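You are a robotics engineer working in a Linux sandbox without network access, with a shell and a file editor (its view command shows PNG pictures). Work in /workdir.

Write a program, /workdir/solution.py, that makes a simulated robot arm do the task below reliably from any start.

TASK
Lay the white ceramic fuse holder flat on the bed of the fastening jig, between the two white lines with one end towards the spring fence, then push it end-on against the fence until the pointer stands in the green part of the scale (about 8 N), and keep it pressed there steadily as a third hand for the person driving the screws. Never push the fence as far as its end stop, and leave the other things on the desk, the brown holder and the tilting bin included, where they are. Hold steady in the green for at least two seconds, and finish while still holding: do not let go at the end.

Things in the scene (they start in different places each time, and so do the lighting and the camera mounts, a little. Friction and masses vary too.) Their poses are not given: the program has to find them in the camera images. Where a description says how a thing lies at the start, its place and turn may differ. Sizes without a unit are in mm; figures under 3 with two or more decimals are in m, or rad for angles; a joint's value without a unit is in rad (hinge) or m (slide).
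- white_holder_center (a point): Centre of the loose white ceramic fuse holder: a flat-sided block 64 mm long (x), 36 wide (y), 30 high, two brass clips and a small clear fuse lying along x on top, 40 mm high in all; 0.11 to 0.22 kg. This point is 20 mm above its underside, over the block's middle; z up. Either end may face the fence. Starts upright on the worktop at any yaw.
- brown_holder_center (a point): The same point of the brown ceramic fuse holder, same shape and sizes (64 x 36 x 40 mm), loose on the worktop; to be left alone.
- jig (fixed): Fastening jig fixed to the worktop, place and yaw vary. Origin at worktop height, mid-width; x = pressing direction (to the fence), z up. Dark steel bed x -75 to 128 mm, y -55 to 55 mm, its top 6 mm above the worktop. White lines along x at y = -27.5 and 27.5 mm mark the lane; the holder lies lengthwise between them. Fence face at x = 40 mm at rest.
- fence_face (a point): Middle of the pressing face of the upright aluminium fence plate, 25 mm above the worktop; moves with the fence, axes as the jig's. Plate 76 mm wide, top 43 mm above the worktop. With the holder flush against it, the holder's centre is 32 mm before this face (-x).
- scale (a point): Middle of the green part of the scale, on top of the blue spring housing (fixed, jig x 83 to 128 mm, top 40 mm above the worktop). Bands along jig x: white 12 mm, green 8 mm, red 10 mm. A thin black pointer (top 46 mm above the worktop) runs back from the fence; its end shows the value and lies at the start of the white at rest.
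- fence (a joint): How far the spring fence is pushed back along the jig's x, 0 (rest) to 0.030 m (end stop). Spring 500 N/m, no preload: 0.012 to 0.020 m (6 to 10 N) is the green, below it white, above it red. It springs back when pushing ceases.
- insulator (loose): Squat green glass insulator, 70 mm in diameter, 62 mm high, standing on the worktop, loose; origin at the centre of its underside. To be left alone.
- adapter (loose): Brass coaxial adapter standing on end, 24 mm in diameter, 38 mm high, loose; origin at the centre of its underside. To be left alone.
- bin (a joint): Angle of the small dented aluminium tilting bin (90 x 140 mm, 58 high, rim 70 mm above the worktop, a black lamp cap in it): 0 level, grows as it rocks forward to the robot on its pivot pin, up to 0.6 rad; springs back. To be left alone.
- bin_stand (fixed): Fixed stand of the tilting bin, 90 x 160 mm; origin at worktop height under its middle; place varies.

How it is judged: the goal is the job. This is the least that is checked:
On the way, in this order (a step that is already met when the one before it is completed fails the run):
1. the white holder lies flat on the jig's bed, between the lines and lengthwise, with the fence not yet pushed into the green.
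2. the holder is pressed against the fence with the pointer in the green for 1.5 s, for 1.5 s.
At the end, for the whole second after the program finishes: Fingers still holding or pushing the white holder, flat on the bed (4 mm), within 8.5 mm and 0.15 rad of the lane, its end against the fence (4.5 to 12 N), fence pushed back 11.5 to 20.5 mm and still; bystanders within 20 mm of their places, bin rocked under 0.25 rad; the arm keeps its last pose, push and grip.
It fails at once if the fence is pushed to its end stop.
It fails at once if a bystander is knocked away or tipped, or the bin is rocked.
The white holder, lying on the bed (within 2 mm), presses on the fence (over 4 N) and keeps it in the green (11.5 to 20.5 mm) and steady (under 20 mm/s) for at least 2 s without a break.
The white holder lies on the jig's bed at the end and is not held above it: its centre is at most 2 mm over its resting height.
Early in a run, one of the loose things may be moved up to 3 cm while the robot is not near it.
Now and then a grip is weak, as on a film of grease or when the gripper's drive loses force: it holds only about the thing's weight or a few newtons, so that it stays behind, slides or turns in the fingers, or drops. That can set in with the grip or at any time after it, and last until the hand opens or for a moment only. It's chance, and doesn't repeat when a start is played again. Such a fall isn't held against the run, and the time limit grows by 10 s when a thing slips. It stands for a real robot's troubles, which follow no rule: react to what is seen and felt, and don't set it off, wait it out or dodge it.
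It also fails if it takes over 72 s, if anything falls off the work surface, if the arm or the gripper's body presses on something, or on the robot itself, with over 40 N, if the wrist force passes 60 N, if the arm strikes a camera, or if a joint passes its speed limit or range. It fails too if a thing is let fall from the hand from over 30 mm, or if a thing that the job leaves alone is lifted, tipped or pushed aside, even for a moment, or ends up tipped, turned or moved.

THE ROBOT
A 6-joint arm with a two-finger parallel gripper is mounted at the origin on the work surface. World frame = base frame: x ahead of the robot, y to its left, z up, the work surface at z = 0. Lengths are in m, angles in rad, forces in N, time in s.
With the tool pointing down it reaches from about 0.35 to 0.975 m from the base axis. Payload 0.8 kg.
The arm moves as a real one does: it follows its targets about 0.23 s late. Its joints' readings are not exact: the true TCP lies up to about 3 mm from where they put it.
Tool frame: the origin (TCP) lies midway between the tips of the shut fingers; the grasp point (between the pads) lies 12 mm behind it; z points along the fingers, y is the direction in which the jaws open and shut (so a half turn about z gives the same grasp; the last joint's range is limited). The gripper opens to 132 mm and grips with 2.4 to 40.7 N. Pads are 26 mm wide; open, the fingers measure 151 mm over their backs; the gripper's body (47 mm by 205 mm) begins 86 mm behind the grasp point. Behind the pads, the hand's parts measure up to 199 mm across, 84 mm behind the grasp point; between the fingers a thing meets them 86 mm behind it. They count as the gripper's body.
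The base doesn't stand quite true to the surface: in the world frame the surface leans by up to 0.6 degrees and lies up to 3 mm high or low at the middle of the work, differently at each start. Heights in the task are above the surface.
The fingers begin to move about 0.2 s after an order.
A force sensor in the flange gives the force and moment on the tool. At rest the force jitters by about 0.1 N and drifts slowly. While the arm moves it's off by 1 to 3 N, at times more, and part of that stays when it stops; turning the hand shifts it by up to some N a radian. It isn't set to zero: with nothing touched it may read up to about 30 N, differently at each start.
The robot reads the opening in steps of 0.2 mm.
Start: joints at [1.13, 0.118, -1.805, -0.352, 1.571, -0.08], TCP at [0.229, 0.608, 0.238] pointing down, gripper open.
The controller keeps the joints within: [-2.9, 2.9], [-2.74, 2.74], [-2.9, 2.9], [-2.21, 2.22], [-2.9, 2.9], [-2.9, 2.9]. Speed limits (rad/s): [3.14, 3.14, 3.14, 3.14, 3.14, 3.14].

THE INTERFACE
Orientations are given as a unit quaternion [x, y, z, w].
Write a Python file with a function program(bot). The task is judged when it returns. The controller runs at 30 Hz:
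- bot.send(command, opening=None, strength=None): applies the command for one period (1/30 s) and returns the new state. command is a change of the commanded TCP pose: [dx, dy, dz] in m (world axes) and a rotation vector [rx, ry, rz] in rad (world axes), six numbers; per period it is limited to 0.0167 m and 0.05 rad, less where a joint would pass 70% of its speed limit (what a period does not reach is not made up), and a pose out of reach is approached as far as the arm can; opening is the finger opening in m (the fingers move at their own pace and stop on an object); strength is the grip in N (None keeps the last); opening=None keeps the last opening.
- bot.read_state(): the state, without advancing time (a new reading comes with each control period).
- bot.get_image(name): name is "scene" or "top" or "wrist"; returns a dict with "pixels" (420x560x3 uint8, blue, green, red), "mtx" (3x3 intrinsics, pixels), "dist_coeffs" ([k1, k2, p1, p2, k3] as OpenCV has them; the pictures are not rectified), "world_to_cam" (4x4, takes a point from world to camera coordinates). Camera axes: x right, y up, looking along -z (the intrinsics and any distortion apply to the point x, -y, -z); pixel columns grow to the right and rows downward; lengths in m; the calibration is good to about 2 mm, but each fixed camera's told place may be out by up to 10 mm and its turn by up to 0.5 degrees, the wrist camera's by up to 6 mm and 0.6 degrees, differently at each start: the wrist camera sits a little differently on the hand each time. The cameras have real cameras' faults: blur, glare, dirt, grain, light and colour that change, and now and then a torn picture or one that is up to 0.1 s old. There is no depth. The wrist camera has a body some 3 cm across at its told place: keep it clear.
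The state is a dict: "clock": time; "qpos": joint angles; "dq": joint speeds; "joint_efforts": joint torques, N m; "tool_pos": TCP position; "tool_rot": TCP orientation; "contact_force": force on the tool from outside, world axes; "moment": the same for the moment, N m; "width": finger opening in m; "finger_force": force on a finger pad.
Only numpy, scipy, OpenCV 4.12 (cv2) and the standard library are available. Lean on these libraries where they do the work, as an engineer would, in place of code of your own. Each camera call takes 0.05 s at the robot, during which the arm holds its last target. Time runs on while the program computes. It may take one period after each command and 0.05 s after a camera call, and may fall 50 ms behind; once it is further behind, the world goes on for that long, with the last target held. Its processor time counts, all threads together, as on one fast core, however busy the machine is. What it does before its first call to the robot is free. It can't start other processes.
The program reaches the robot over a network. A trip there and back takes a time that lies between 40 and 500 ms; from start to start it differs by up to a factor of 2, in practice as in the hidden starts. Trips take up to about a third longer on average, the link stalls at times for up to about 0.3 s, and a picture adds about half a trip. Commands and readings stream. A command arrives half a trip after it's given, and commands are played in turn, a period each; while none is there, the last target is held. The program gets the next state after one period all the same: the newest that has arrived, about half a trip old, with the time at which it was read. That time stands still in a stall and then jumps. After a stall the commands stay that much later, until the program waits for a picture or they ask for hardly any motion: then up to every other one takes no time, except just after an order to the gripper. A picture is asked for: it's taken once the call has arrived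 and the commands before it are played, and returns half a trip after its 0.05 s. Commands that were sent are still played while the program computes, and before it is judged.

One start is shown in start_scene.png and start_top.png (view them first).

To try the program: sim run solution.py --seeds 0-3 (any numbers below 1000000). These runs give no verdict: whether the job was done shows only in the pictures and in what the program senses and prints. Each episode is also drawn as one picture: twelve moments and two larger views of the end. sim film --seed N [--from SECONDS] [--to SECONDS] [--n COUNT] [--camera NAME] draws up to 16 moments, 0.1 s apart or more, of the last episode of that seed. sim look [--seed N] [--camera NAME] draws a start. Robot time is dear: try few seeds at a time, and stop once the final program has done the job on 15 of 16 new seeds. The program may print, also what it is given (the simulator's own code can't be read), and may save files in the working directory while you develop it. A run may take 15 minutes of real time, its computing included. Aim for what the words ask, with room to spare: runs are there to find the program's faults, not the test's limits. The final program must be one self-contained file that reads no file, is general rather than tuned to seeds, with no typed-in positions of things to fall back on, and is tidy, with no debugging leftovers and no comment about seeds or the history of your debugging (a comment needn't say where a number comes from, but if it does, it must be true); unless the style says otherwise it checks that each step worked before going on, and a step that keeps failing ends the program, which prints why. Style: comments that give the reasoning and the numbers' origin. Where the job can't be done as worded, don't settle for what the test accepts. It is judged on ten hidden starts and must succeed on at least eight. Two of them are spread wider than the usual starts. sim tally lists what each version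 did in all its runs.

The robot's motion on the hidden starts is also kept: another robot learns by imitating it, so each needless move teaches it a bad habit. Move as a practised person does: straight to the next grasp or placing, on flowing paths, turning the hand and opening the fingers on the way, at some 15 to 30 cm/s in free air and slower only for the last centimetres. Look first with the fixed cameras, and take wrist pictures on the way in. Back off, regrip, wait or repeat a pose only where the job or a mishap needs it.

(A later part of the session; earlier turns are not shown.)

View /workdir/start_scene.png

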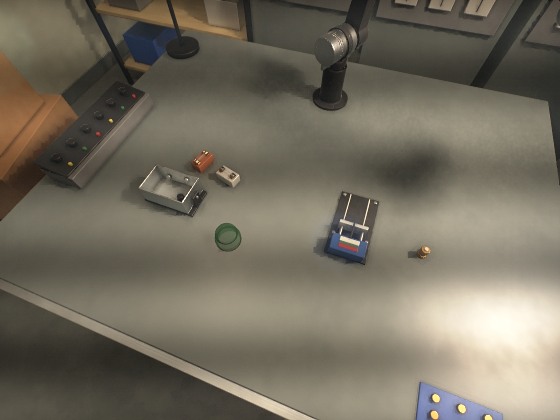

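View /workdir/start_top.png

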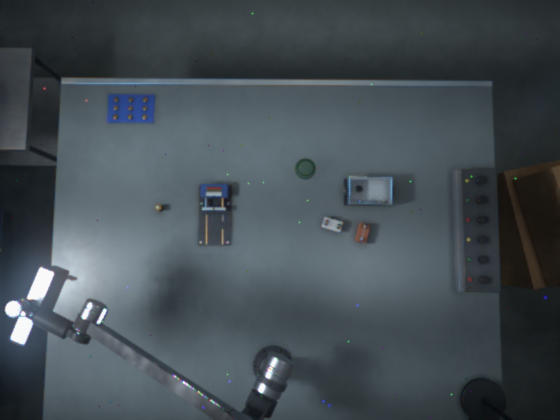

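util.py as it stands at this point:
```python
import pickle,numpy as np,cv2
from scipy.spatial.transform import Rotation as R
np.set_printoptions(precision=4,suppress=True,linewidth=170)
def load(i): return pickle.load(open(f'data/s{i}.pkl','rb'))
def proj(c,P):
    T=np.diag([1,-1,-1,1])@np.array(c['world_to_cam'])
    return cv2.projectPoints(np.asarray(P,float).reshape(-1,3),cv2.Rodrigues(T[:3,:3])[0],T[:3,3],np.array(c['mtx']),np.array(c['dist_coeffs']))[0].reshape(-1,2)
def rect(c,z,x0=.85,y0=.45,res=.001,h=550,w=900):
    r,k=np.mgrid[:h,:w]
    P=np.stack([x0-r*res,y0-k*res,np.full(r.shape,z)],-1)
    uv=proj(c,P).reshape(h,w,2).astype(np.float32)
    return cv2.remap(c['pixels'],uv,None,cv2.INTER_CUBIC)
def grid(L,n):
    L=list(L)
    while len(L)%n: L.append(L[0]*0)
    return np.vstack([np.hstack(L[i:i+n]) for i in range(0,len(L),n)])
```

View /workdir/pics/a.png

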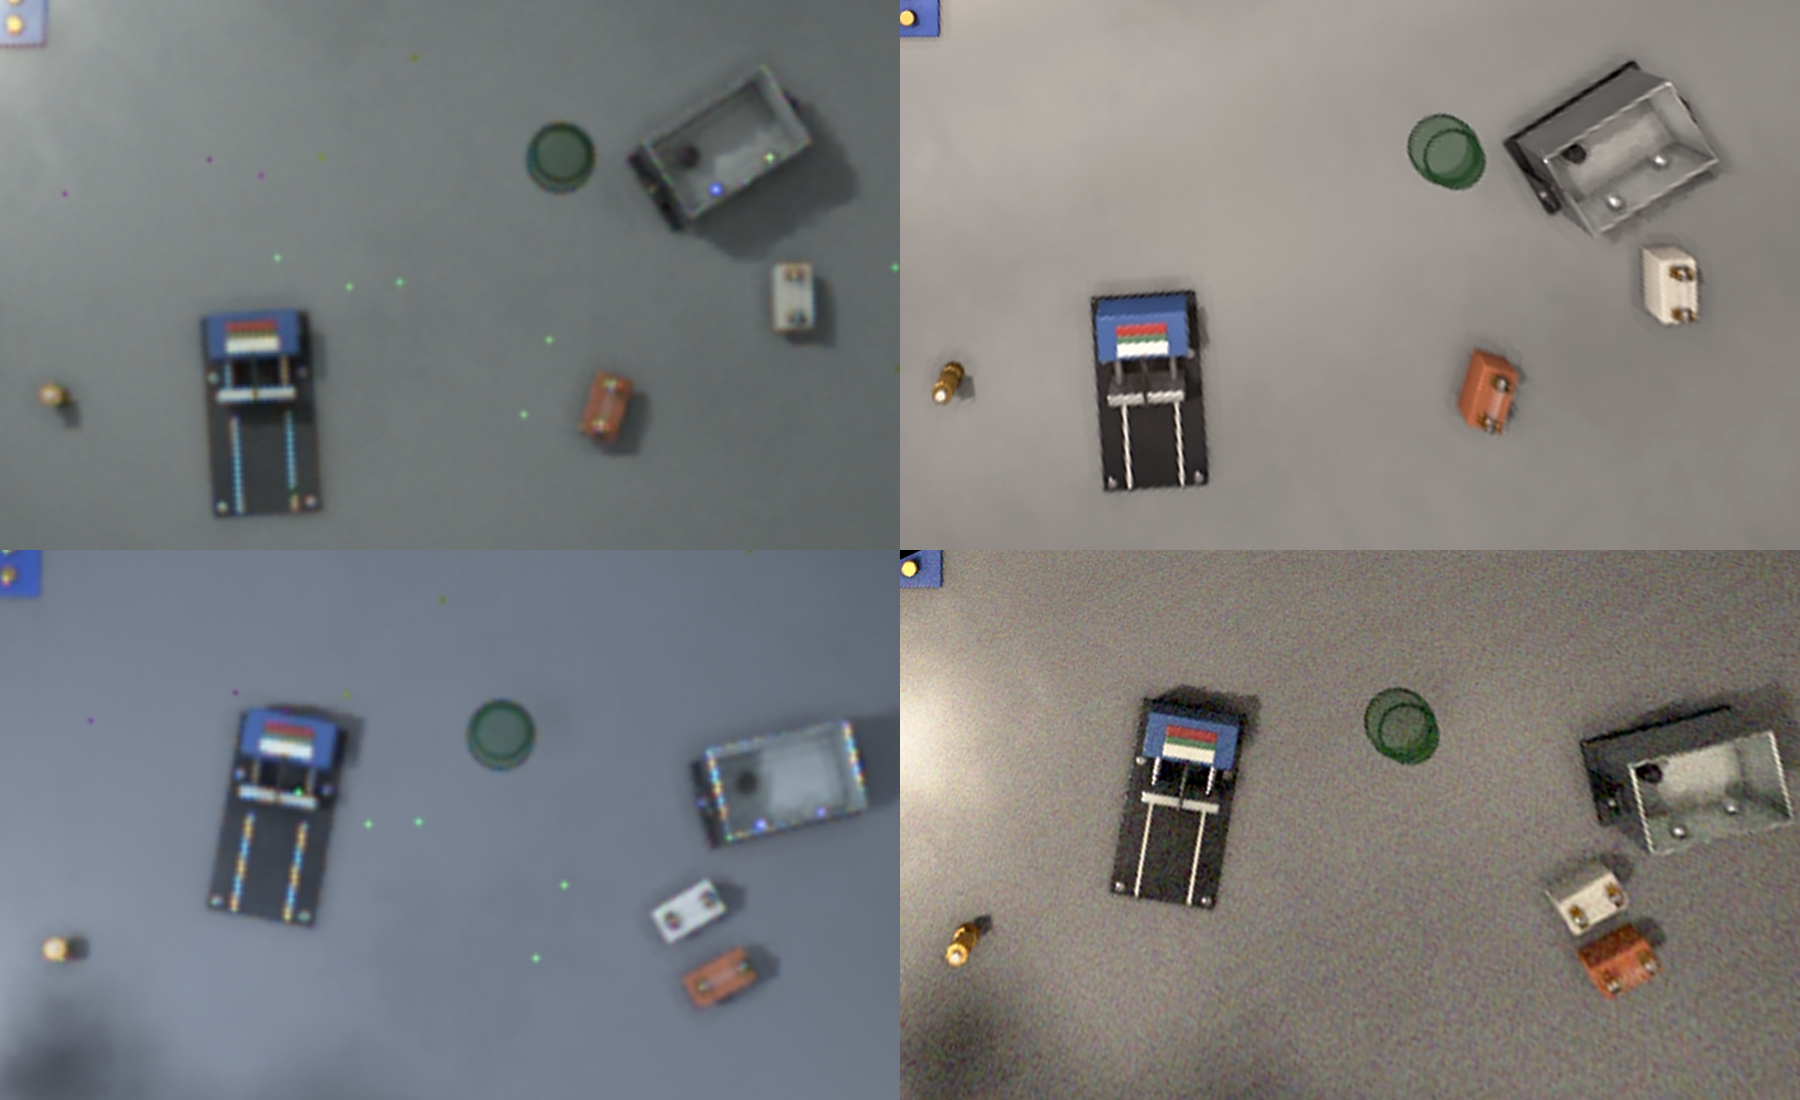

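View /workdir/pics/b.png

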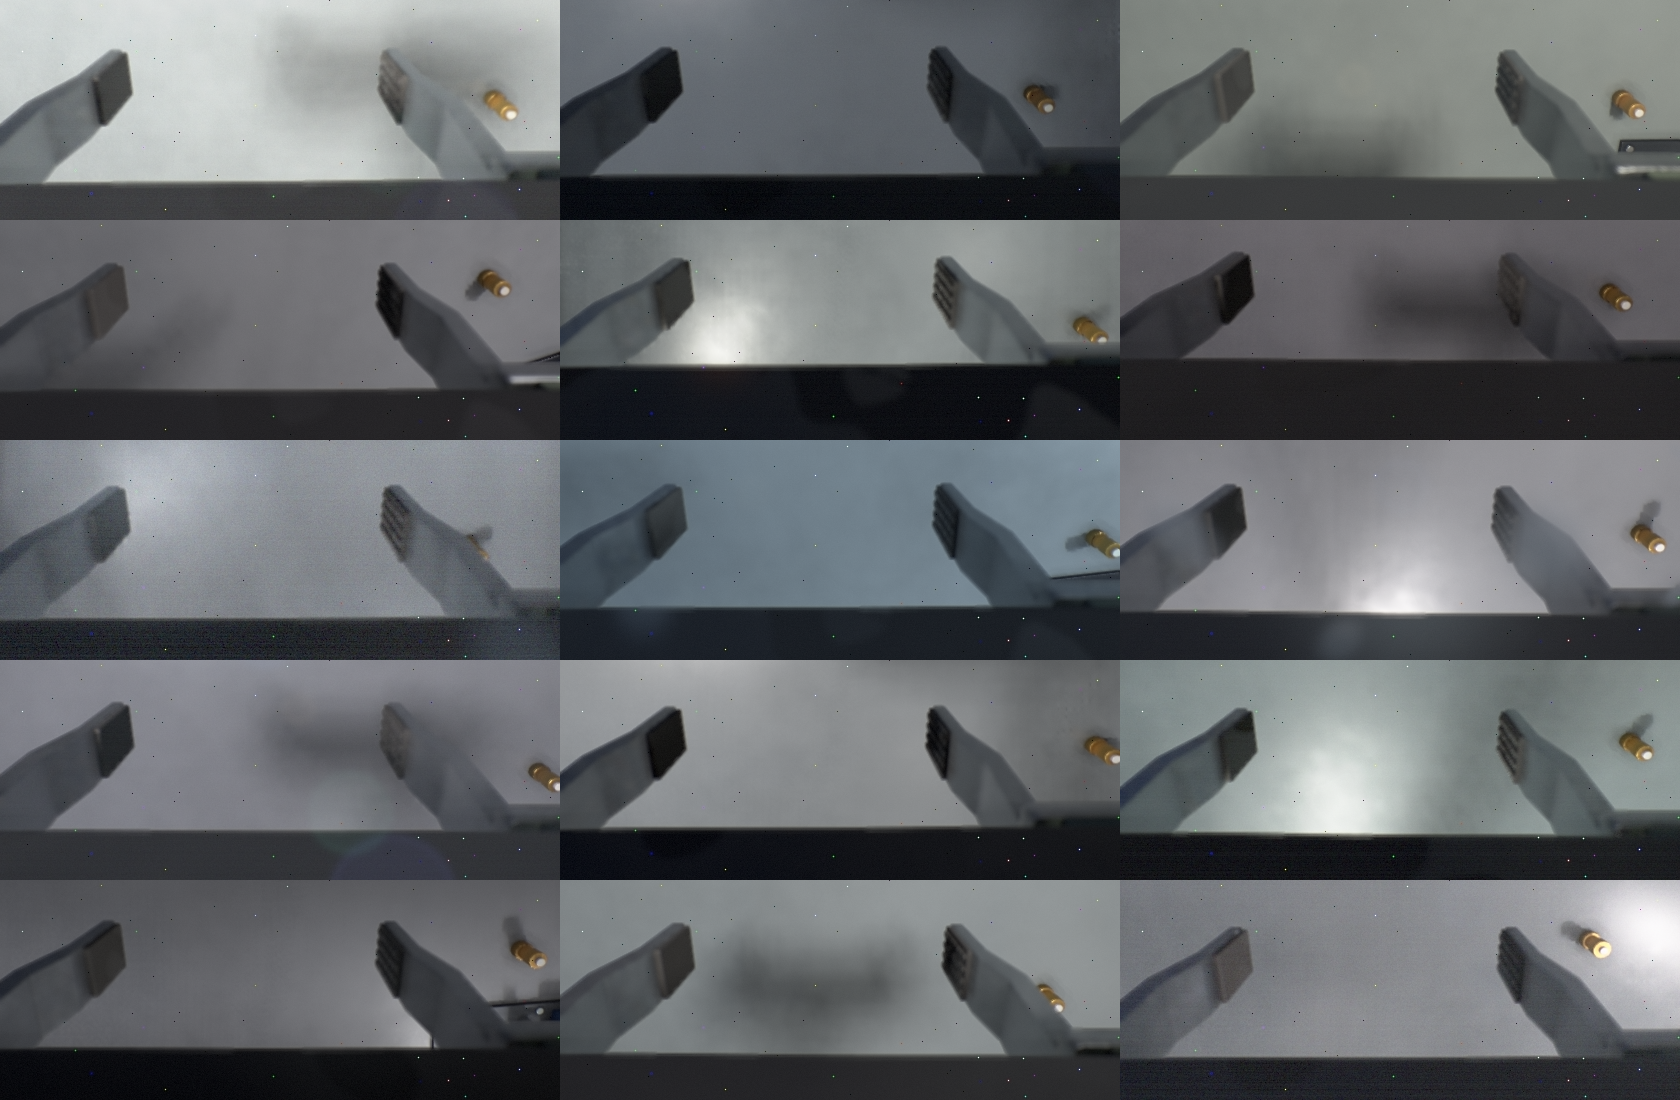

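```bash
cd /workdir; cat > probe1.py <<'E'
import pickle, numpy as np
from scipy.spatial.transform import Rotation as R
def down(y): return R.from_euler('z',y)*R.from_euler('x',np.pi)
def program(bot):
    log=[];pics=[]
    s=bot.read_state(); c={'p':np.array(s['tool_pos']),'r':R.from_quat(s['tool_rot'])}
    def step(p,r,**k):
        s=bot.send(np.r_[p-c['p'],(r*c['r'].inv()).as_rotvec()],**k); c['p']=p;c['r']=r
        log.append(dict(s,cp=p,cr=r.as_quat())); return s
    def move(p,y,T,**k):
        p0=c['p'];r0=c['r'];d=(down(y)*r0.inv()).as_rotvec();n=int(T*30)
        for i in range(1,n+1):
            u=i/n;u=u*u*(3-2*u);step(p0+u*(np.array(p)-p0),R.from_rotvec(u*d)*r0,**k)
    def wait(T,**k):
        for i in range(int(T*30)): step(c['p'],c['r'],**k)
    def pic(n='wrist'):
        im=bot.get_image(n);pics.append(dict(im,s=bot.read_state(),i=len(log)))
    wait(.7);pic()
    move([.41,.187,.13],.064,2.2,opening=.07);pic();wait(.7);pic()
    move([.553,-.343,.12],0,2.5);pic();wait(.7);pic()
    move([.553,-.343,.06],0,.7);wait(.7);pic()
    move([.553,-.343,.010],0,.8);wait(.5);pic()
    wait(1.2,opening=0.,strength=35);pic()
    move([.553,-.343,.10],0,.8);wait(.5)
    move([.40,.186,.10],.064,2.5);wait(.7);pic()
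    move([.40,.186,.03],.064,.8);wait(.7);pic()
    f0=log[-1]['contact_force'][2]
    for i in range(70):
        s=step(c['p']-[0,0,.0004],c['r'])
        if s['contact_force'][2]-f0>6:break
    wait(1);pic()
    move(c['p']+[0,0,.003],.064,1);wait(.5)
    for k in range(3):
        move(c['p']+np.array([1,.064,0])*.011,.064,.7);wait(.8);pic()
    pic('scene');pic('top')
    pickle.dump((log,pics),open('data/p1.pkl','wb'))
E
sim run probe1.py --seeds 3; python3 -c "
from util import *
log,pics=pickle.load(open('data/p1.pkl','rb'))
cv2.imwrite('pics/a.png',grid([p['pixels'] for p in pics[1:]],3))
print([p['i'] for p in pics])
for i,s in list(enumerate(log))[::5]:
  print(i,'%.2f'%s['clock'],np.round(s['cp']*1e3,1),np.round((s['tool_pos']-s['cp'])*1e3,1),np.round((R.from_quat(s['tool_rot'])*R.from_quat(s['cr']).inv()).as_rotvec()*1e3),np.round(s['contact_force']-log[0]['contact_force'],1),round(s['width']*1e3,1),round(s['finger_force'],1))
"
```

View /workdir/pics/a.png

```text
seed 3: ran (30.53 s)
  peaks (forces smoothed over 0.04 s; joint_speed as a share of its limit): {'wrist_N': 2.89, 'joint_speed': 0.34}
seed 3 drawn, picture: /workdir/pics/film_17_3.png
1 run
[21, 87, 108, 183, 204, 246, 285, 321, 456, 501, 601, 691, 736, 781, 781, 781]
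0 0.00 [229.7 599.1 228.5] [0. 0. 0.] [ 0. -0.  0.] [0. 0. 0.] 132.4 0.0
5 0.16 [229.7 599.1 228.5] [-0.3 -1.1 -1.5] [-4.  1. -0.] [-0.8  0.  -0.9] 132.4 0.0
10 0.33 [229.7 599.1 228.5] [-0.3 -1.2 -1.5] [-4.  1. -0.] [-0.5 -0.8 -2. ] 132.4 0.0
15 0.49 [229.7 599.1 228.5] [ 0.  -0.6 -0.6] [-2. -0. -0.] [-0.3 -1.4 -0.4] 132.4 0.0
20 0.66 [229.7 599.1 228.5] [ 0.3 -0.1  0.3] [ 0. -1. -0.] [-0.1 -0.3 -0.2] 132.4 0.0
25 1.02 [232.6 592.4 226.9] [-2.8  6.5  1.6] [-1. -0. 19.] [-0.3 -0.2 -0.7] 132.4 0.0
30 1.20 [240.9 573.6 222.4] [-10.9  25.6   6.7] [ 2. -1. 68.] [-0.3 -0.8 -2. ] 129.0 0.0
35 1.37 [253.4 544.9 215.6] [-21.8  52.7  20.4] [ 23.  -3. 127.] [-0.8 -0.5  1.3] 98.2 0.0
40 1.53 [269.3 508.5 206.9] [-34.4  72.   24. ] [ 23.  -2. 182.] [-1.4 -0.9 -0.8] 72.0 0.0
45 1.68 [287.7 466.5 196.8] [-35.6  86.2  28.6] [ 13. -16. 224.] [2.1 0.  0.3] 70.1 0.0
50 1.87 [307.6 421.1 186. ] [-39.3  93.6  30.4] [ 19.  -8. 240.] [ 0.3 -1.1 -1.5] 69.9 0.0
55 2.02 [328.  374.4 174.8] [-41.8 100.9  32.5] [ 16. -12. 260.] [-1.6  0.1  0.5] 69.9 0.0
60 2.20 [348.1 328.5 163.8] [-40.6  99.9  32.5] [ 14. -15. 257.] [ 0.2 -0.  -1. ] 69.9 0.0
65 2.35 [366.9 285.6 153.6] [-40.9 101.5  32.9] [ 12. -17. 261.] [ 1.2  0.3 -0.7] 69.9 0.0
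70 2.52 [383.3 247.9 144.6] [-36.3  91.9  30.6] [  9. -20. 234.] [-1.3 -1.9 -0.2] 69.9 0.0
75 2.70 [396.6 217.5 137.3] [-29.3  77.3  27.4] [  5. -23. 194.] [ 1.2 -1.1 -2.9] 69.9 0.0
80 2.87 [405.8 196.6 132.3] [-20.5  58.1  23.9] [ -7. -29. 147.] [ 1.2 -3.3 -1.4] 69.9 0.0
85 3.03 [409.9 187.3 130.1] [-13.1  39.6  19. ] [ -1. -27.  92.] [-0.3 -2.9 -1.5] 69.9 0.0
90 3.39 [410. 187. 130.] [-0.6 11.1 13.3] [  2. -33.  12.] [-0.4 -2.9 -0.9] 69.9 0.0
95 3.56 [410. 187. 130.] [-0.4  9.6 11.3] [  2. -29.   7.] [ 0.  -2.4 -0.2] 69.9 0.0
100 3.73 [410. 187. 130.] [-0.4  9.3 10.4] [  2. -28.   6.] [ 0.1 -2.  -0.4] 69.9 0.0
105 3.89 [410. 187. 130.] [-0.3  9.2 10. ] [  2. -27.   5.] [ 0.1 -2.  -0.5] 69.9 0.0
110 4.28 [410.7 184.5 130. ] [-0.9 11.5  9.9] [  2. -27.   5.] [-0.3 -1.8 -0.4] 69.9 0.0
115 4.45 [414.5 170.2 129.7] [-4.8 25.9 10.1] [  5. -26.   6.] [-0.2 -2.3 -0.2] 69.9 0.0
120 4.60 [421.4 144.7 129.2] [-11.4  49.2   9.7] [  8. -23.  12.] [ 0.3 -2.2  0. ] 69.9 0.0
125 4.78 [430.8 110.1 128.5] [-16.8  68.6   9.2] [  1. -24.  21.] [ 0.3 -3.3 -1. ] 69.9 0.0
130 4.95 [442.1  68.  127.8] [-20.3  85.3  10.3] [  5. -25.  20.] [-2.  -0.9 -1.2] 69.9 0.0
135 5.12 [454.9  20.5 126.9] [-23.4  98.   10.5] [  4. -24.  20.] [ 1.5 -2.8 -1. ] 69.9 0.0
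140 5.27 [468.7 -30.5 125.9] [-27.4 111.9  11.7] [  4. -27.  21.] [ 2.  -2.7 -1.4] 69.9 0.0
145 5.45 [482.9 -83.3 124.9] [-32.7 113.8   6.1] [  3. -16.  21.] [ 0.9 -2.3  0. ] 69.9 0.0
150 5.62 [ 497.1 -135.9  123.9] [-32.2 116.7   7.2] [  4. -18.  21.] [ 0.7 -1.9 -0.8] 69.9 0.0
155 5.78 [ 510.7 -186.4  123. ] [-31.5 115.8   7.3] [  4. -18.  21.] [ 0.4 -3.4 -1.1] 69.9 0.0
160 5.95 [ 523.3 -232.9  122.1] [-29.9 110.9   7.5] [  5. -18.  20.] [ 0.8 -2.  -0.5] 69.9 0.0
165 6.11 [ 534.3 -273.7  121.3] [-28.3 103.6   7.5] [  1. -17.  19.] [ 0.7 -2.9  0.7] 69.9 0.0
170 6.28 [ 543.2 -306.6  120.7] [-25.4  89.3   7.3] [ -3. -15.  17.] [-0.  -1.2 -1.6] 69.9 0.0
175 6.44 [ 549.5 -330.   120.2] [-20.8  71.1   7.5] [ -4. -17.  13.] [ 0.4 -2.5 -1.7] 69.9 0.0
180 6.62 [ 552.7 -341.9  120. ] [-16.5  46.4   6.8] [ -4. -16.   6.] [ 0.8 -1.6  0.1] 69.9 0.0
185 6.98 [ 553. -343.  120.] [-3.2 11.6  9.2] [ -1. -24.   3.] [ 0.6 -1.9 -1. ] 69.9 0.0
190 7.16 [ 553. -343.  120.] [-0.9 10.2  9.6] [ -1. -25.   6.] [ 0.1 -2.9 -0.8] 69.9 0.0
195 7.32 [ 553. -343.  120.] [ 0.3 10.7  9.8] [ -0. -26.   8.] [-0.3 -2.7 -1.1] 69.9 0.0
200 7.49 [ 553. -343.  120.] [ 1.  11.4  9.9] [  0. -27.   9.] [-0.1 -3.1 -0.9] 69.9 0.0
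205 7.87 [ 553.  -343.   118.5] [ 1.5 11.7 11.5] [  5. -30.   8.] [ 0.1 -3.3 -0.5] 69.9 0.0
210 8.03 [ 553.  -343.   104.4] [-0.1  9.2 25.4] [  1. -27.   5.] [ 0.2 -2.8 -0.6] 69.9 0.0
215 8.19 [ 553.  -343.    83.6] [ 1.   7.9 43. ] [ -1. -29.   5.] [-0.1 -3.4 -0.9] 69.9 0.0
220 8.36 [ 553.  -343.    65.7] [ 3.7  5.8 51.6] [ -5. -35.   5.] [ 1.  -2.9  0.6] 69.9 0.0
225 8.53 [ 553. -343.   60.] [ 0.7  7.9 33.9] [  0. -28.   4.] [ 0.5 -3.1 -0.8] 69.9 0.0
230 8.69 [ 553. -343.   60.] [-0.3  8.6 18.6] [  1. -26.   4.] [ 0.4 -2.1 -0.4] 69.9 0.0
235 8.87 [ 553. -343.   60.] [-0.1  8.5 12.4] [  0. -27.   4.] [-0.2 -2.7 -1. ] 69.9 0.0
240 9.03 [ 553. -343.   60.] [-0.1  8.6 10.9] [  0. -28.   4.] [ 0.5 -2.5 -0.7] 69.9 0.0
245 9.20 [ 553. -343.   60.] [-0.2  8.6 10.4] [  0. -27.   4.] [ 0.2 -2.7 -1. ] 69.9 0.0
250 9.56 [ 553.  -343.    54.4] [-0.4  8.7 15.6] [  1. -27.   4.] [ 0.2 -3.  -0.1] 69.9 0.0
255 9.73 [ 553.  -343.    41.2] [-0.   8.5 27.6] [ -0. -28.   4.] [ 0.4 -2.9  0.1] 69.9 0.0
260 9.90 [ 553.  -343.    25.8] [-0.1  8.7 35.3] [  1. -28.   4.] [ 0.3 -3.1  0.5] 69.9 0.0
265 10.07 [ 553.  -343.    13.7] [-0.3  8.8 34.7] [  1. -27.   4.] [ 0.6 -1.6 -0.8] 69.9 0.0
270 10.23 [ 553. -343.   10.] [-0.4  8.9 24.8] [  2. -26.   4.] [ 0.4 -4.  -0.6] 69.9 0.0
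275 10.40 [ 553. -343.   10.] [-0.6  9.  14.8] [  2. -26.   4.] [ 0.  -2.3 -1.3] 69.9 0.0
280 10.56 [ 553. -343.   10.] [-0.3  8.7 11.5] [  1. -27.   4.] [ 0.  -2.1 -0.4] 69.9 0.0
285 10.92 [ 553. -343.   10.] [-0.2  8.7 10.2] [  1. -27.   4.] [-0.1 -2.9 -0.5] 69.9 0.0
290 11.08 [ 553. -343.   10.] [-0.3  8.8 10. ] [  1. -27.   4.] [ 0.5 -2.4 -0.8] 69.9 0.0
295 11.25 [ 553. -343.   10.] [-0.3  8.8 10. ] [  1. -27.   4.] [-0.1 -2.4 -0.5] 64.3 0.0
300 11.42 [ 553. -343.   10.] [-0.7  8.  10. ] [  2. -28.  -1.] [ 0.3 -2.7 -0.4] 36.3 34.4
305 11.59 [ 553. -343.   10.] [-1.3  7.5 10. ] [ -3. -24.  -1.] [-0.9 -3.7 -1.8] 35.8 26.1
310 11.76 [ 553. -343.   10.] [-0.4  8.7  9.9] [  1. -27.   2.] [ 0.1 -2.9 -1.3] 35.9 12.0
315 11.93 [ 553. -343.   10.] [-0.4  8.7  9.9] [ -0. -27.   2.] [ 0.3 -3.  -1.1] 35.9 12.0
320 12.09 [ 553. -343.   10.] [-0.4  8.7  9.9] [ -0. -26.   2.] [ 0.2 -3.  -0.9] 35.9 12.0
325 12.45 [ 553.  -343.    20.1] [-0.4  8.7 -0.1] [ -0. -26.   2.] [ 0.  -3.4 -0.8] 35.9 12.0
330 12.62 [ 553.  -343.    43.9] [ -0.6   9.  -23.9] [  1. -25.  -1.] [ 1.3 -3.5 -0.8] 35.9 12.0
335 12.78 [ 553.  -343.    71.5] [ -3.8  12.1 -44.1] [ 10. -16.   3.] [ 0.2 -2.5 -2.8] 35.8 12.0
340 12.93 [ 553.  -343.    93.3] [ -3.4  12.  -44. ] [  7. -19.   4.] [ 1.4 -1.1 -1.9] 4.2 0.0
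345 13.12 [ 553. -343.  100.] [ -2.3  11.8 -22.1] [  5. -22.   5.] [-0.3 -3.  -1.1] 0.5 0.0
350 13.28 [ 553. -343.  100.] [-0.9 11.3 -2.3] [  3. -25.   6.] [-0.2 -4.  -0.4] 0.5 0.0
355 13.45 [ 553. -343.  100.] [-0.3 10.8  6. ] [  2. -26.   6.] [ 0.3 -2.6 -1.1] 0.5 0.0
360 13.62 [ 552.9 -342.7  100. ] [-0.1 10.3  8.2] [  2. -26.   7.] [ 0.3 -2.9 -1.6] 0.5 0.0
365 13.78 [ 550.2 -333.4  100. ] [2.9 0.7 9.2] [  2. -26.   6.] [ 0.1 -3.  -1. ] 0.5 0.0
370 13.95 [ 544.1 -312.2  100. ] [  9.1 -20.5  11.4] [ -0. -29.   2.] [-0.  -2.3 -1.3] 0.5 0.0
375 14.11 [ 535.1 -281.   100. ] [ 14.8 -47.8  15.1] [ -4. -34. -10.] [-0.4 -2.4 -0.6] 0.5 0.0
380 14.28 [ 523.7 -241.8  100. ] [ 18.7 -63.7  11.7] [  4. -32. -12.] [ 0.5 -2.1 -1.2] 0.5 0.0
385 14.45 [ 510.6 -196.4  100. ] [ 24.9 -72.   11.5] [  4. -30.  -5.] [ 0.1 -2.  -1.3] 0.5 0.0
390 14.62 [ 496.2 -146.6  100. ] [ 28.1 -83.6  12. ] [  0. -29.  -7.] [ 0.9 -4.3 -0.7] 0.5 0.0
395 14.78 [481.1 -94.4 100. ] [ 30.4 -91.5  12.4] [  1. -30.  -9.] [ 0.4 -3.8 -1.1] 0.5 0.0
400 14.93 [465.8 -41.6 100. ] [  33.2 -100.    12.7] [  1. -30. -11.] [-1.2 -3.8 -0.1] 0.5 0.0
405 14.93 [450.9   9.9 100. ] [  48.1 -151.4   12.7] [  1. -30. -17.] [-1.2 -3.8 -0.1] 0.5 0.0
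410 15.28 [437.   58.2 100. ] [  37.2 -111.5   12.9] [ -8. -32.   3.] [-0.9 -4.  -0.9] 0.5 0.0
415 15.44 [424.5 101.4 100. ] [  42.  -130.7   12. ] [ 10. -33. -21.] [-0.2 -3.6 -0.8] 0.5 0.0
420 15.62 [414.  137.6 100. ] [  39.9 -123.4   11.9] [  1. -32. -19.] [ 1.7 -1.9 -0.7] 0.5 0.0
425 15.78 [406.1 165.  100. ] [  35.  -103.5   12. ] [  8. -32. -16.] [ 1.  -3.1 -1.6] 0.5 0.0
430 15.95 [401.3 181.6 100. ] [ 27.  -75.2  11.9] [ 10. -31.  -8.] [ 1.1 -2.8 -0.9] 0.5 0.0
435 16.12 [400. 186. 100.] [ 16.1 -40.5  11.9] [ 12. -30.   2.] [-0.9 -2.1 -1.9] 0.5 0.0
440 16.28 [400. 186. 100.] [  5.6 -13.1  11.7] [ 15. -29.   5.] [ 1.1 -2.8  0.5] 0.5 0.0
445 16.45 [400. 186. 100.] [-2.   1.5  8.4] [  8. -23.   7.] [ 0.1 -2.2 -0.7] 0.5 0.0
450 16.62 [400. 186. 100.] [-2.   6.9  8.8] [  4. -24.   6.] [ 0.  -2.4 -0.7] 0.5 0.0
455 16.78 [400. 186. 100.] [-1.   8.2  9.3] [  3. -25.   5.] [ 0.1 -2.8 -1.2] 0.5 0.0
460 17.14 [400.  186.   92.2] [-0.3  8.8 17.6] [  3. -27.   4.] [-0.2 -2.2 -1.5] 0.5 0.0
465 17.31 [400.  186.   73.7] [ 1.   9.4 35.3] [  3. -30.   5.] [ 0.3 -2.6 -1. ] 0.5 0.0
470 17.48 [400.  186.   52.1] [ 5.3 10.9 51.2] [  7. -39.   5.] [ 0.7 -2.8 -0.2] 0.5 0.0
475 17.63 [400.  186.   35.2] [ 3.4 10.3 49.5] [  4. -32.   5.] [ 0.6 -3.  -0.6] 0.5 0.0
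480 17.81 [400. 186.  30.] [ 3.7 10.4 34.5] [  4. -32.   5.] [ 0.  -1.7 -0. ] 0.5 0.0
485 17.98 [400. 186.  30.] [ 3.3 10.2 20.1] [  4. -31.   5.] [ 0.9 -2.2 -0.4] 0.5 0.0
490 18.13 [400. 186.  30.] [ 1.6  9.5 13.4] [  3. -29.   4.] [ 0.7 -3.3 -0.2] 0.5 0.0
495 18.31 [400. 186.  30.] [ 0.7  9.1 11.2] [  3. -28.   4.] [ 1.1 -2.6  0. ] 0.5 0.0
500 18.48 [400. 186.  30.] [ 0.2  9.  10.4] [  3. -28.   4.] [ 1.  -2.8 -0.6] 0.5 0.0
505 18.83 [400. 186.  28.] [-0.3  9.2 12. ] [  3. -27.   5.] [ 1.5 -2.7 -0.6] 0.5 0.0
510 19.01 [400. 186.  26.] [-0.2  9.2 13.3] [  3. -27.   5.] [ 0.8 -2.7 -0.5] 0.5 0.0
515 19.18 [400. 186.  24.] [-0.3  9.2 13.7] [  3. -27.   5.] [ 0.6 -2.8 -0.4] 0.5 0.0
520 19.34 [400. 186.  22.] [-0.3  9.2 13.8] [  3. -27.   5.] [ 0.4 -3.  -0. ] 0.5 0.0
525 19.49 [400. 186.  20.] [-0.3  9.2 14.1] [  3. -27.   5.] [ 0.4 -3.  -0.2] 0.5 0.0
530 19.68 [400. 186.  18.] [-0.3  9.1 13.9] [  2. -27.   5.] [ 0.7 -2.3 -0.1] 0.5 0.0
535 19.84 [400. 186.  16.] [-0.3  9.1 13.9] [  2. -27.   5.] [ 1.  -2.4 -0.2] 0.5 0.0
540 20.01 [400. 186.  14.] [-0.3  9.1 13.9] [  2. -27.   5.] [ 0.5 -1.8  0. ] 0.5 0.0
545 20.18 [400. 186.  12.] [-0.3  9.1 13.9] [  2. -27.   5.] [ 0.3 -2.5 -0.8] 0.5 0.0
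550 20.34 [400. 186.  10.] [-0.3  9.1 13.9] [  2. -27.   5.] [-0.2 -2.5 -0.3] 0.5 0.0
555 20.51 [400. 186.   8.] [-0.3  9.1 13.9] [  2. -27.   5.] [-0.2 -2.5  0.3] 0.5 0.0
560 20.67 [400. 186.   6.] [-0.3  9.1 14. ] [  2. -27.   5.] [ 0.1 -2.9 -0.4] 0.5 0.0
565 20.82 [400. 186.   4.] [-0.3  9.1 14.1] [  2. -27.   5.] [ 0.1 -2.4 -0.7] 0.5 0.0
570 21.00 [400. 186.   2.] [-0.2  9.1 14. ] [  2. -27.   5.] [ 0.5 -2.1 -0.2] 0.5 0.0
575 21.17 [400. 186.   2.] [-0.3  9.1 12. ] [  2. -27.   5.] [ 0.6 -2.5 -0.2] 0.5 0.0
580 21.34 [400. 186.   2.] [-0.3  9.1 10.5] [  2. -27.   5.] [ 0.4 -2.7 -0.7] 0.5 0.0
585 21.50 [400. 186.   2.] [-0.3  9.1 10.1] [  2. -27.   5.] [ 0.3 -2.7 -0.2] 0.5 0.0
590 21.67 [400. 186.   2.] [-0.3  9.1 10. ] [  2. -27.   5.] [ 0.4 -2.3 -0.1] 0.5 0.0
595 21.84 [400. 186.   2.] [-0.3  9.1 10. ] [  2. -27.   5.] [ 0.4 -2.6 -0.4] 0.5 0.0
600 22.01 [400. 186.   2.] [-0.3  9.1  9.9] [  2. -27.   5.] [ 0.7 -2.8  0.3] 0.5 0.0
605 22.38 [400.  186.    2.2] [-0.3  9.1  9.7] [  2. -27.   5.] [ 0.5 -2.3 -0.2] 0.5 0.0
610 22.53 [400.  186.    2.8] [-0.3  9.1  9.2] [  3. -27.   5.] [ 0.9 -2.9 -0.5] 0.5 0.0
615 22.72 [400.  186.    3.5] [-0.3  9.2  8.4] [  3. -27.   5.] [ 0.6 -2.5 -0.1] 0.5 0.0
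620 22.87 [400.  186.    4.2] [-0.5  9.1  7.6] [  2. -26.   5.] [ 0.4 -2.4 -0.7] 0.5 0.0
625 23.04 [400.  186.    4.8] [-1.2  8.8  6.7] [  1. -23.   5.] [ 1.  -2.4 -0.6] 0.5 0.0
630 23.21 [400. 186.   5.] [-1.1  8.9  7.9] [  2. -24.   5.] [ 0.8 -2.4 -0.4] 0.5 0.0
635 23.38 [400. 186.   5.] [-0.8  8.7  9. ] [  2. -26.   5.] [ 1.  -2.5 -0.8] 0.5 0.0
640 23.54 [400. 186.   5.] [-0.7  8.7  9.4] [  2. -26.   4.] [ 0.8 -2.3 -1. ] 0.5 0.0
645 23.72 [400. 186.   5.] [-0.7  8.7  9.5] [  2. -26.   4.] [ 0.6 -2.2 -1.1] 0.5 0.0
650 23.88 [401.6 186.1   5. ] [-2.3  8.6  9.5] [  2. -26.   4.] [ 0.4 -2.4 -0.8] 0.5 0.0
655 24.05 [405.1 186.3   5. ] [-5.9  8.4  9.5] [  2. -26.   4.] [ 0.8 -2.2 -0.7] 0.5 0.0
660 24.22 [408.8 186.6   5. ] [-9.2  7.8  9.6] [  2. -26.   5.] [ 0.1 -2.6 -1.2] 0.5 0.0
665 24.38 [410.9 186.7   5. ] [-6.5  8.5 10.8] [  3. -29.   5.] [ 0.6 -2.4 -0.8] 0.5 0.0
670 24.54 [411.  186.7   5. ] [-2.9  8.8 10.3] [  3. -28.   5.] [ 0.2 -2.5 -0.8] 0.5 0.0
675 24.72 [411.  186.7   5. ] [-1.   8.9 10. ] [  2. -27.   5.] [ 0.5 -2.5 -0.8] 0.5 0.0
680 24.88 [411.  186.7   5. ] [-0.5  8.9  9.9] [  2. -27.   5.] [-0.3 -2.4 -1. ] 0.5 0.0
685 25.04 [411.  186.7   5. ] [-0.3  9.   9.9] [  2. -27.   5.] [-0.  -1.9 -0.7] 0.5 0.0
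690 25.22 [411.  186.7   5. ] [-0.3  9.   9.9] [  2. -27.   5.] [ 0.5 -2.5 -1.1] 0.5 0.0
695 25.59 [412.6 186.8   5. ] [-1.8  8.9  9.9] [  2. -27.   5.] [-0.2 -2.3 -0.6] 0.5 0.0
700 25.75 [416.1 187.    5. ] [-5.   8.8 10. ] [  3. -27.   5.] [ 0.  -1.9 -0.9] 0.5 0.0
705 25.92 [419.8 187.3   5. ] [-6.9  8.6  9.9] [  2. -27.   5.] [ 0.1 -2.3 -0.4] 0.5 0.0
710 26.07 [421.9 187.4   5. ] [-6.   8.6  9.9] [  2. -27.   5.] [-0.5 -2.4 -1.3] 0.5 0.0
715 26.26 [422.  187.4   5. ] [-2.6  8.8 10. ] [  2. -27.   5.] [ 0.3 -2.  -0.3] 0.5 0.0
720 26.42 [422.  187.4   5. ] [-0.9  8.9  9.9] [  2. -27.   5.] [ 0.4 -2.3 -1.4] 0.5 0.0
725 26.57 [422.  187.4   5. ] [-0.5  9.   9.9] [  3. -27.   5.] [-0.  -2.6 -0.9] 0.5 0.0
730 26.76 [422.  187.4   5. ] [-0.3  9.   9.9] [  3. -27.   5.] [ 0.1 -2.3 -1.1] 0.5 0.0
735 26.93 [422.  187.4   5. ] [-0.3  9.   9.9] [  3. -27.   5.] [ 0.1 -2.2 -0.9] 0.5 0.0
740 27.29 [423.6 187.5   5. ] [-1.8  8.9  9.9] [  3. -27.   5.] [-0.1 -2.4 -0.6] 0.5 0.0
745 27.45 [427.1 187.7   5. ] [-5.   8.7  9.9] [  3. -27.   5.] [-0.2 -2.2 -1.2] 0.5 0.0
750 27.62 [430.8 188.    5. ] [-6.7  8.6  9.9] [  3. -27.   5.] [ 0.6 -2.4 -1.6] 0.5 0.0
755 27.79 [432.9 188.1   5. ] [-5.6  8.7  9.9] [  2. -27.   5.] [-0.1 -2.9 -0.6] 0.5 0.0
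760 27.94 [433.  188.1   5. ] [-2.7  8.8 10. ] [  2. -27.   5.] [ 0.3 -2.8 -1.2] 0.5 0.0
765 28.12 [433.  188.1   5. ] [-0.9  8.9  9.9] [  2. -27.   5.] [-0.2 -3.  -0.9] 0.5 0.0
770 28.29 [433.  188.1   5. ] [-0.5  9.   9.9] [  2. -27.   5.] [ 0.1 -2.7 -0.5] 0.5 0.0
775 28.46 [433.  188.1   5. ] [-0.3  9.   9.9] [  2. -27.   5.] [ 0.1 -2.5 -0.7] 0.5 0.0
780 28.62 [433.  188.1   5. ] [-0.3  9.   9.9] [  2. -27.   5.] [-0.2 -2.5 -0.9] 0.5 0.0
```

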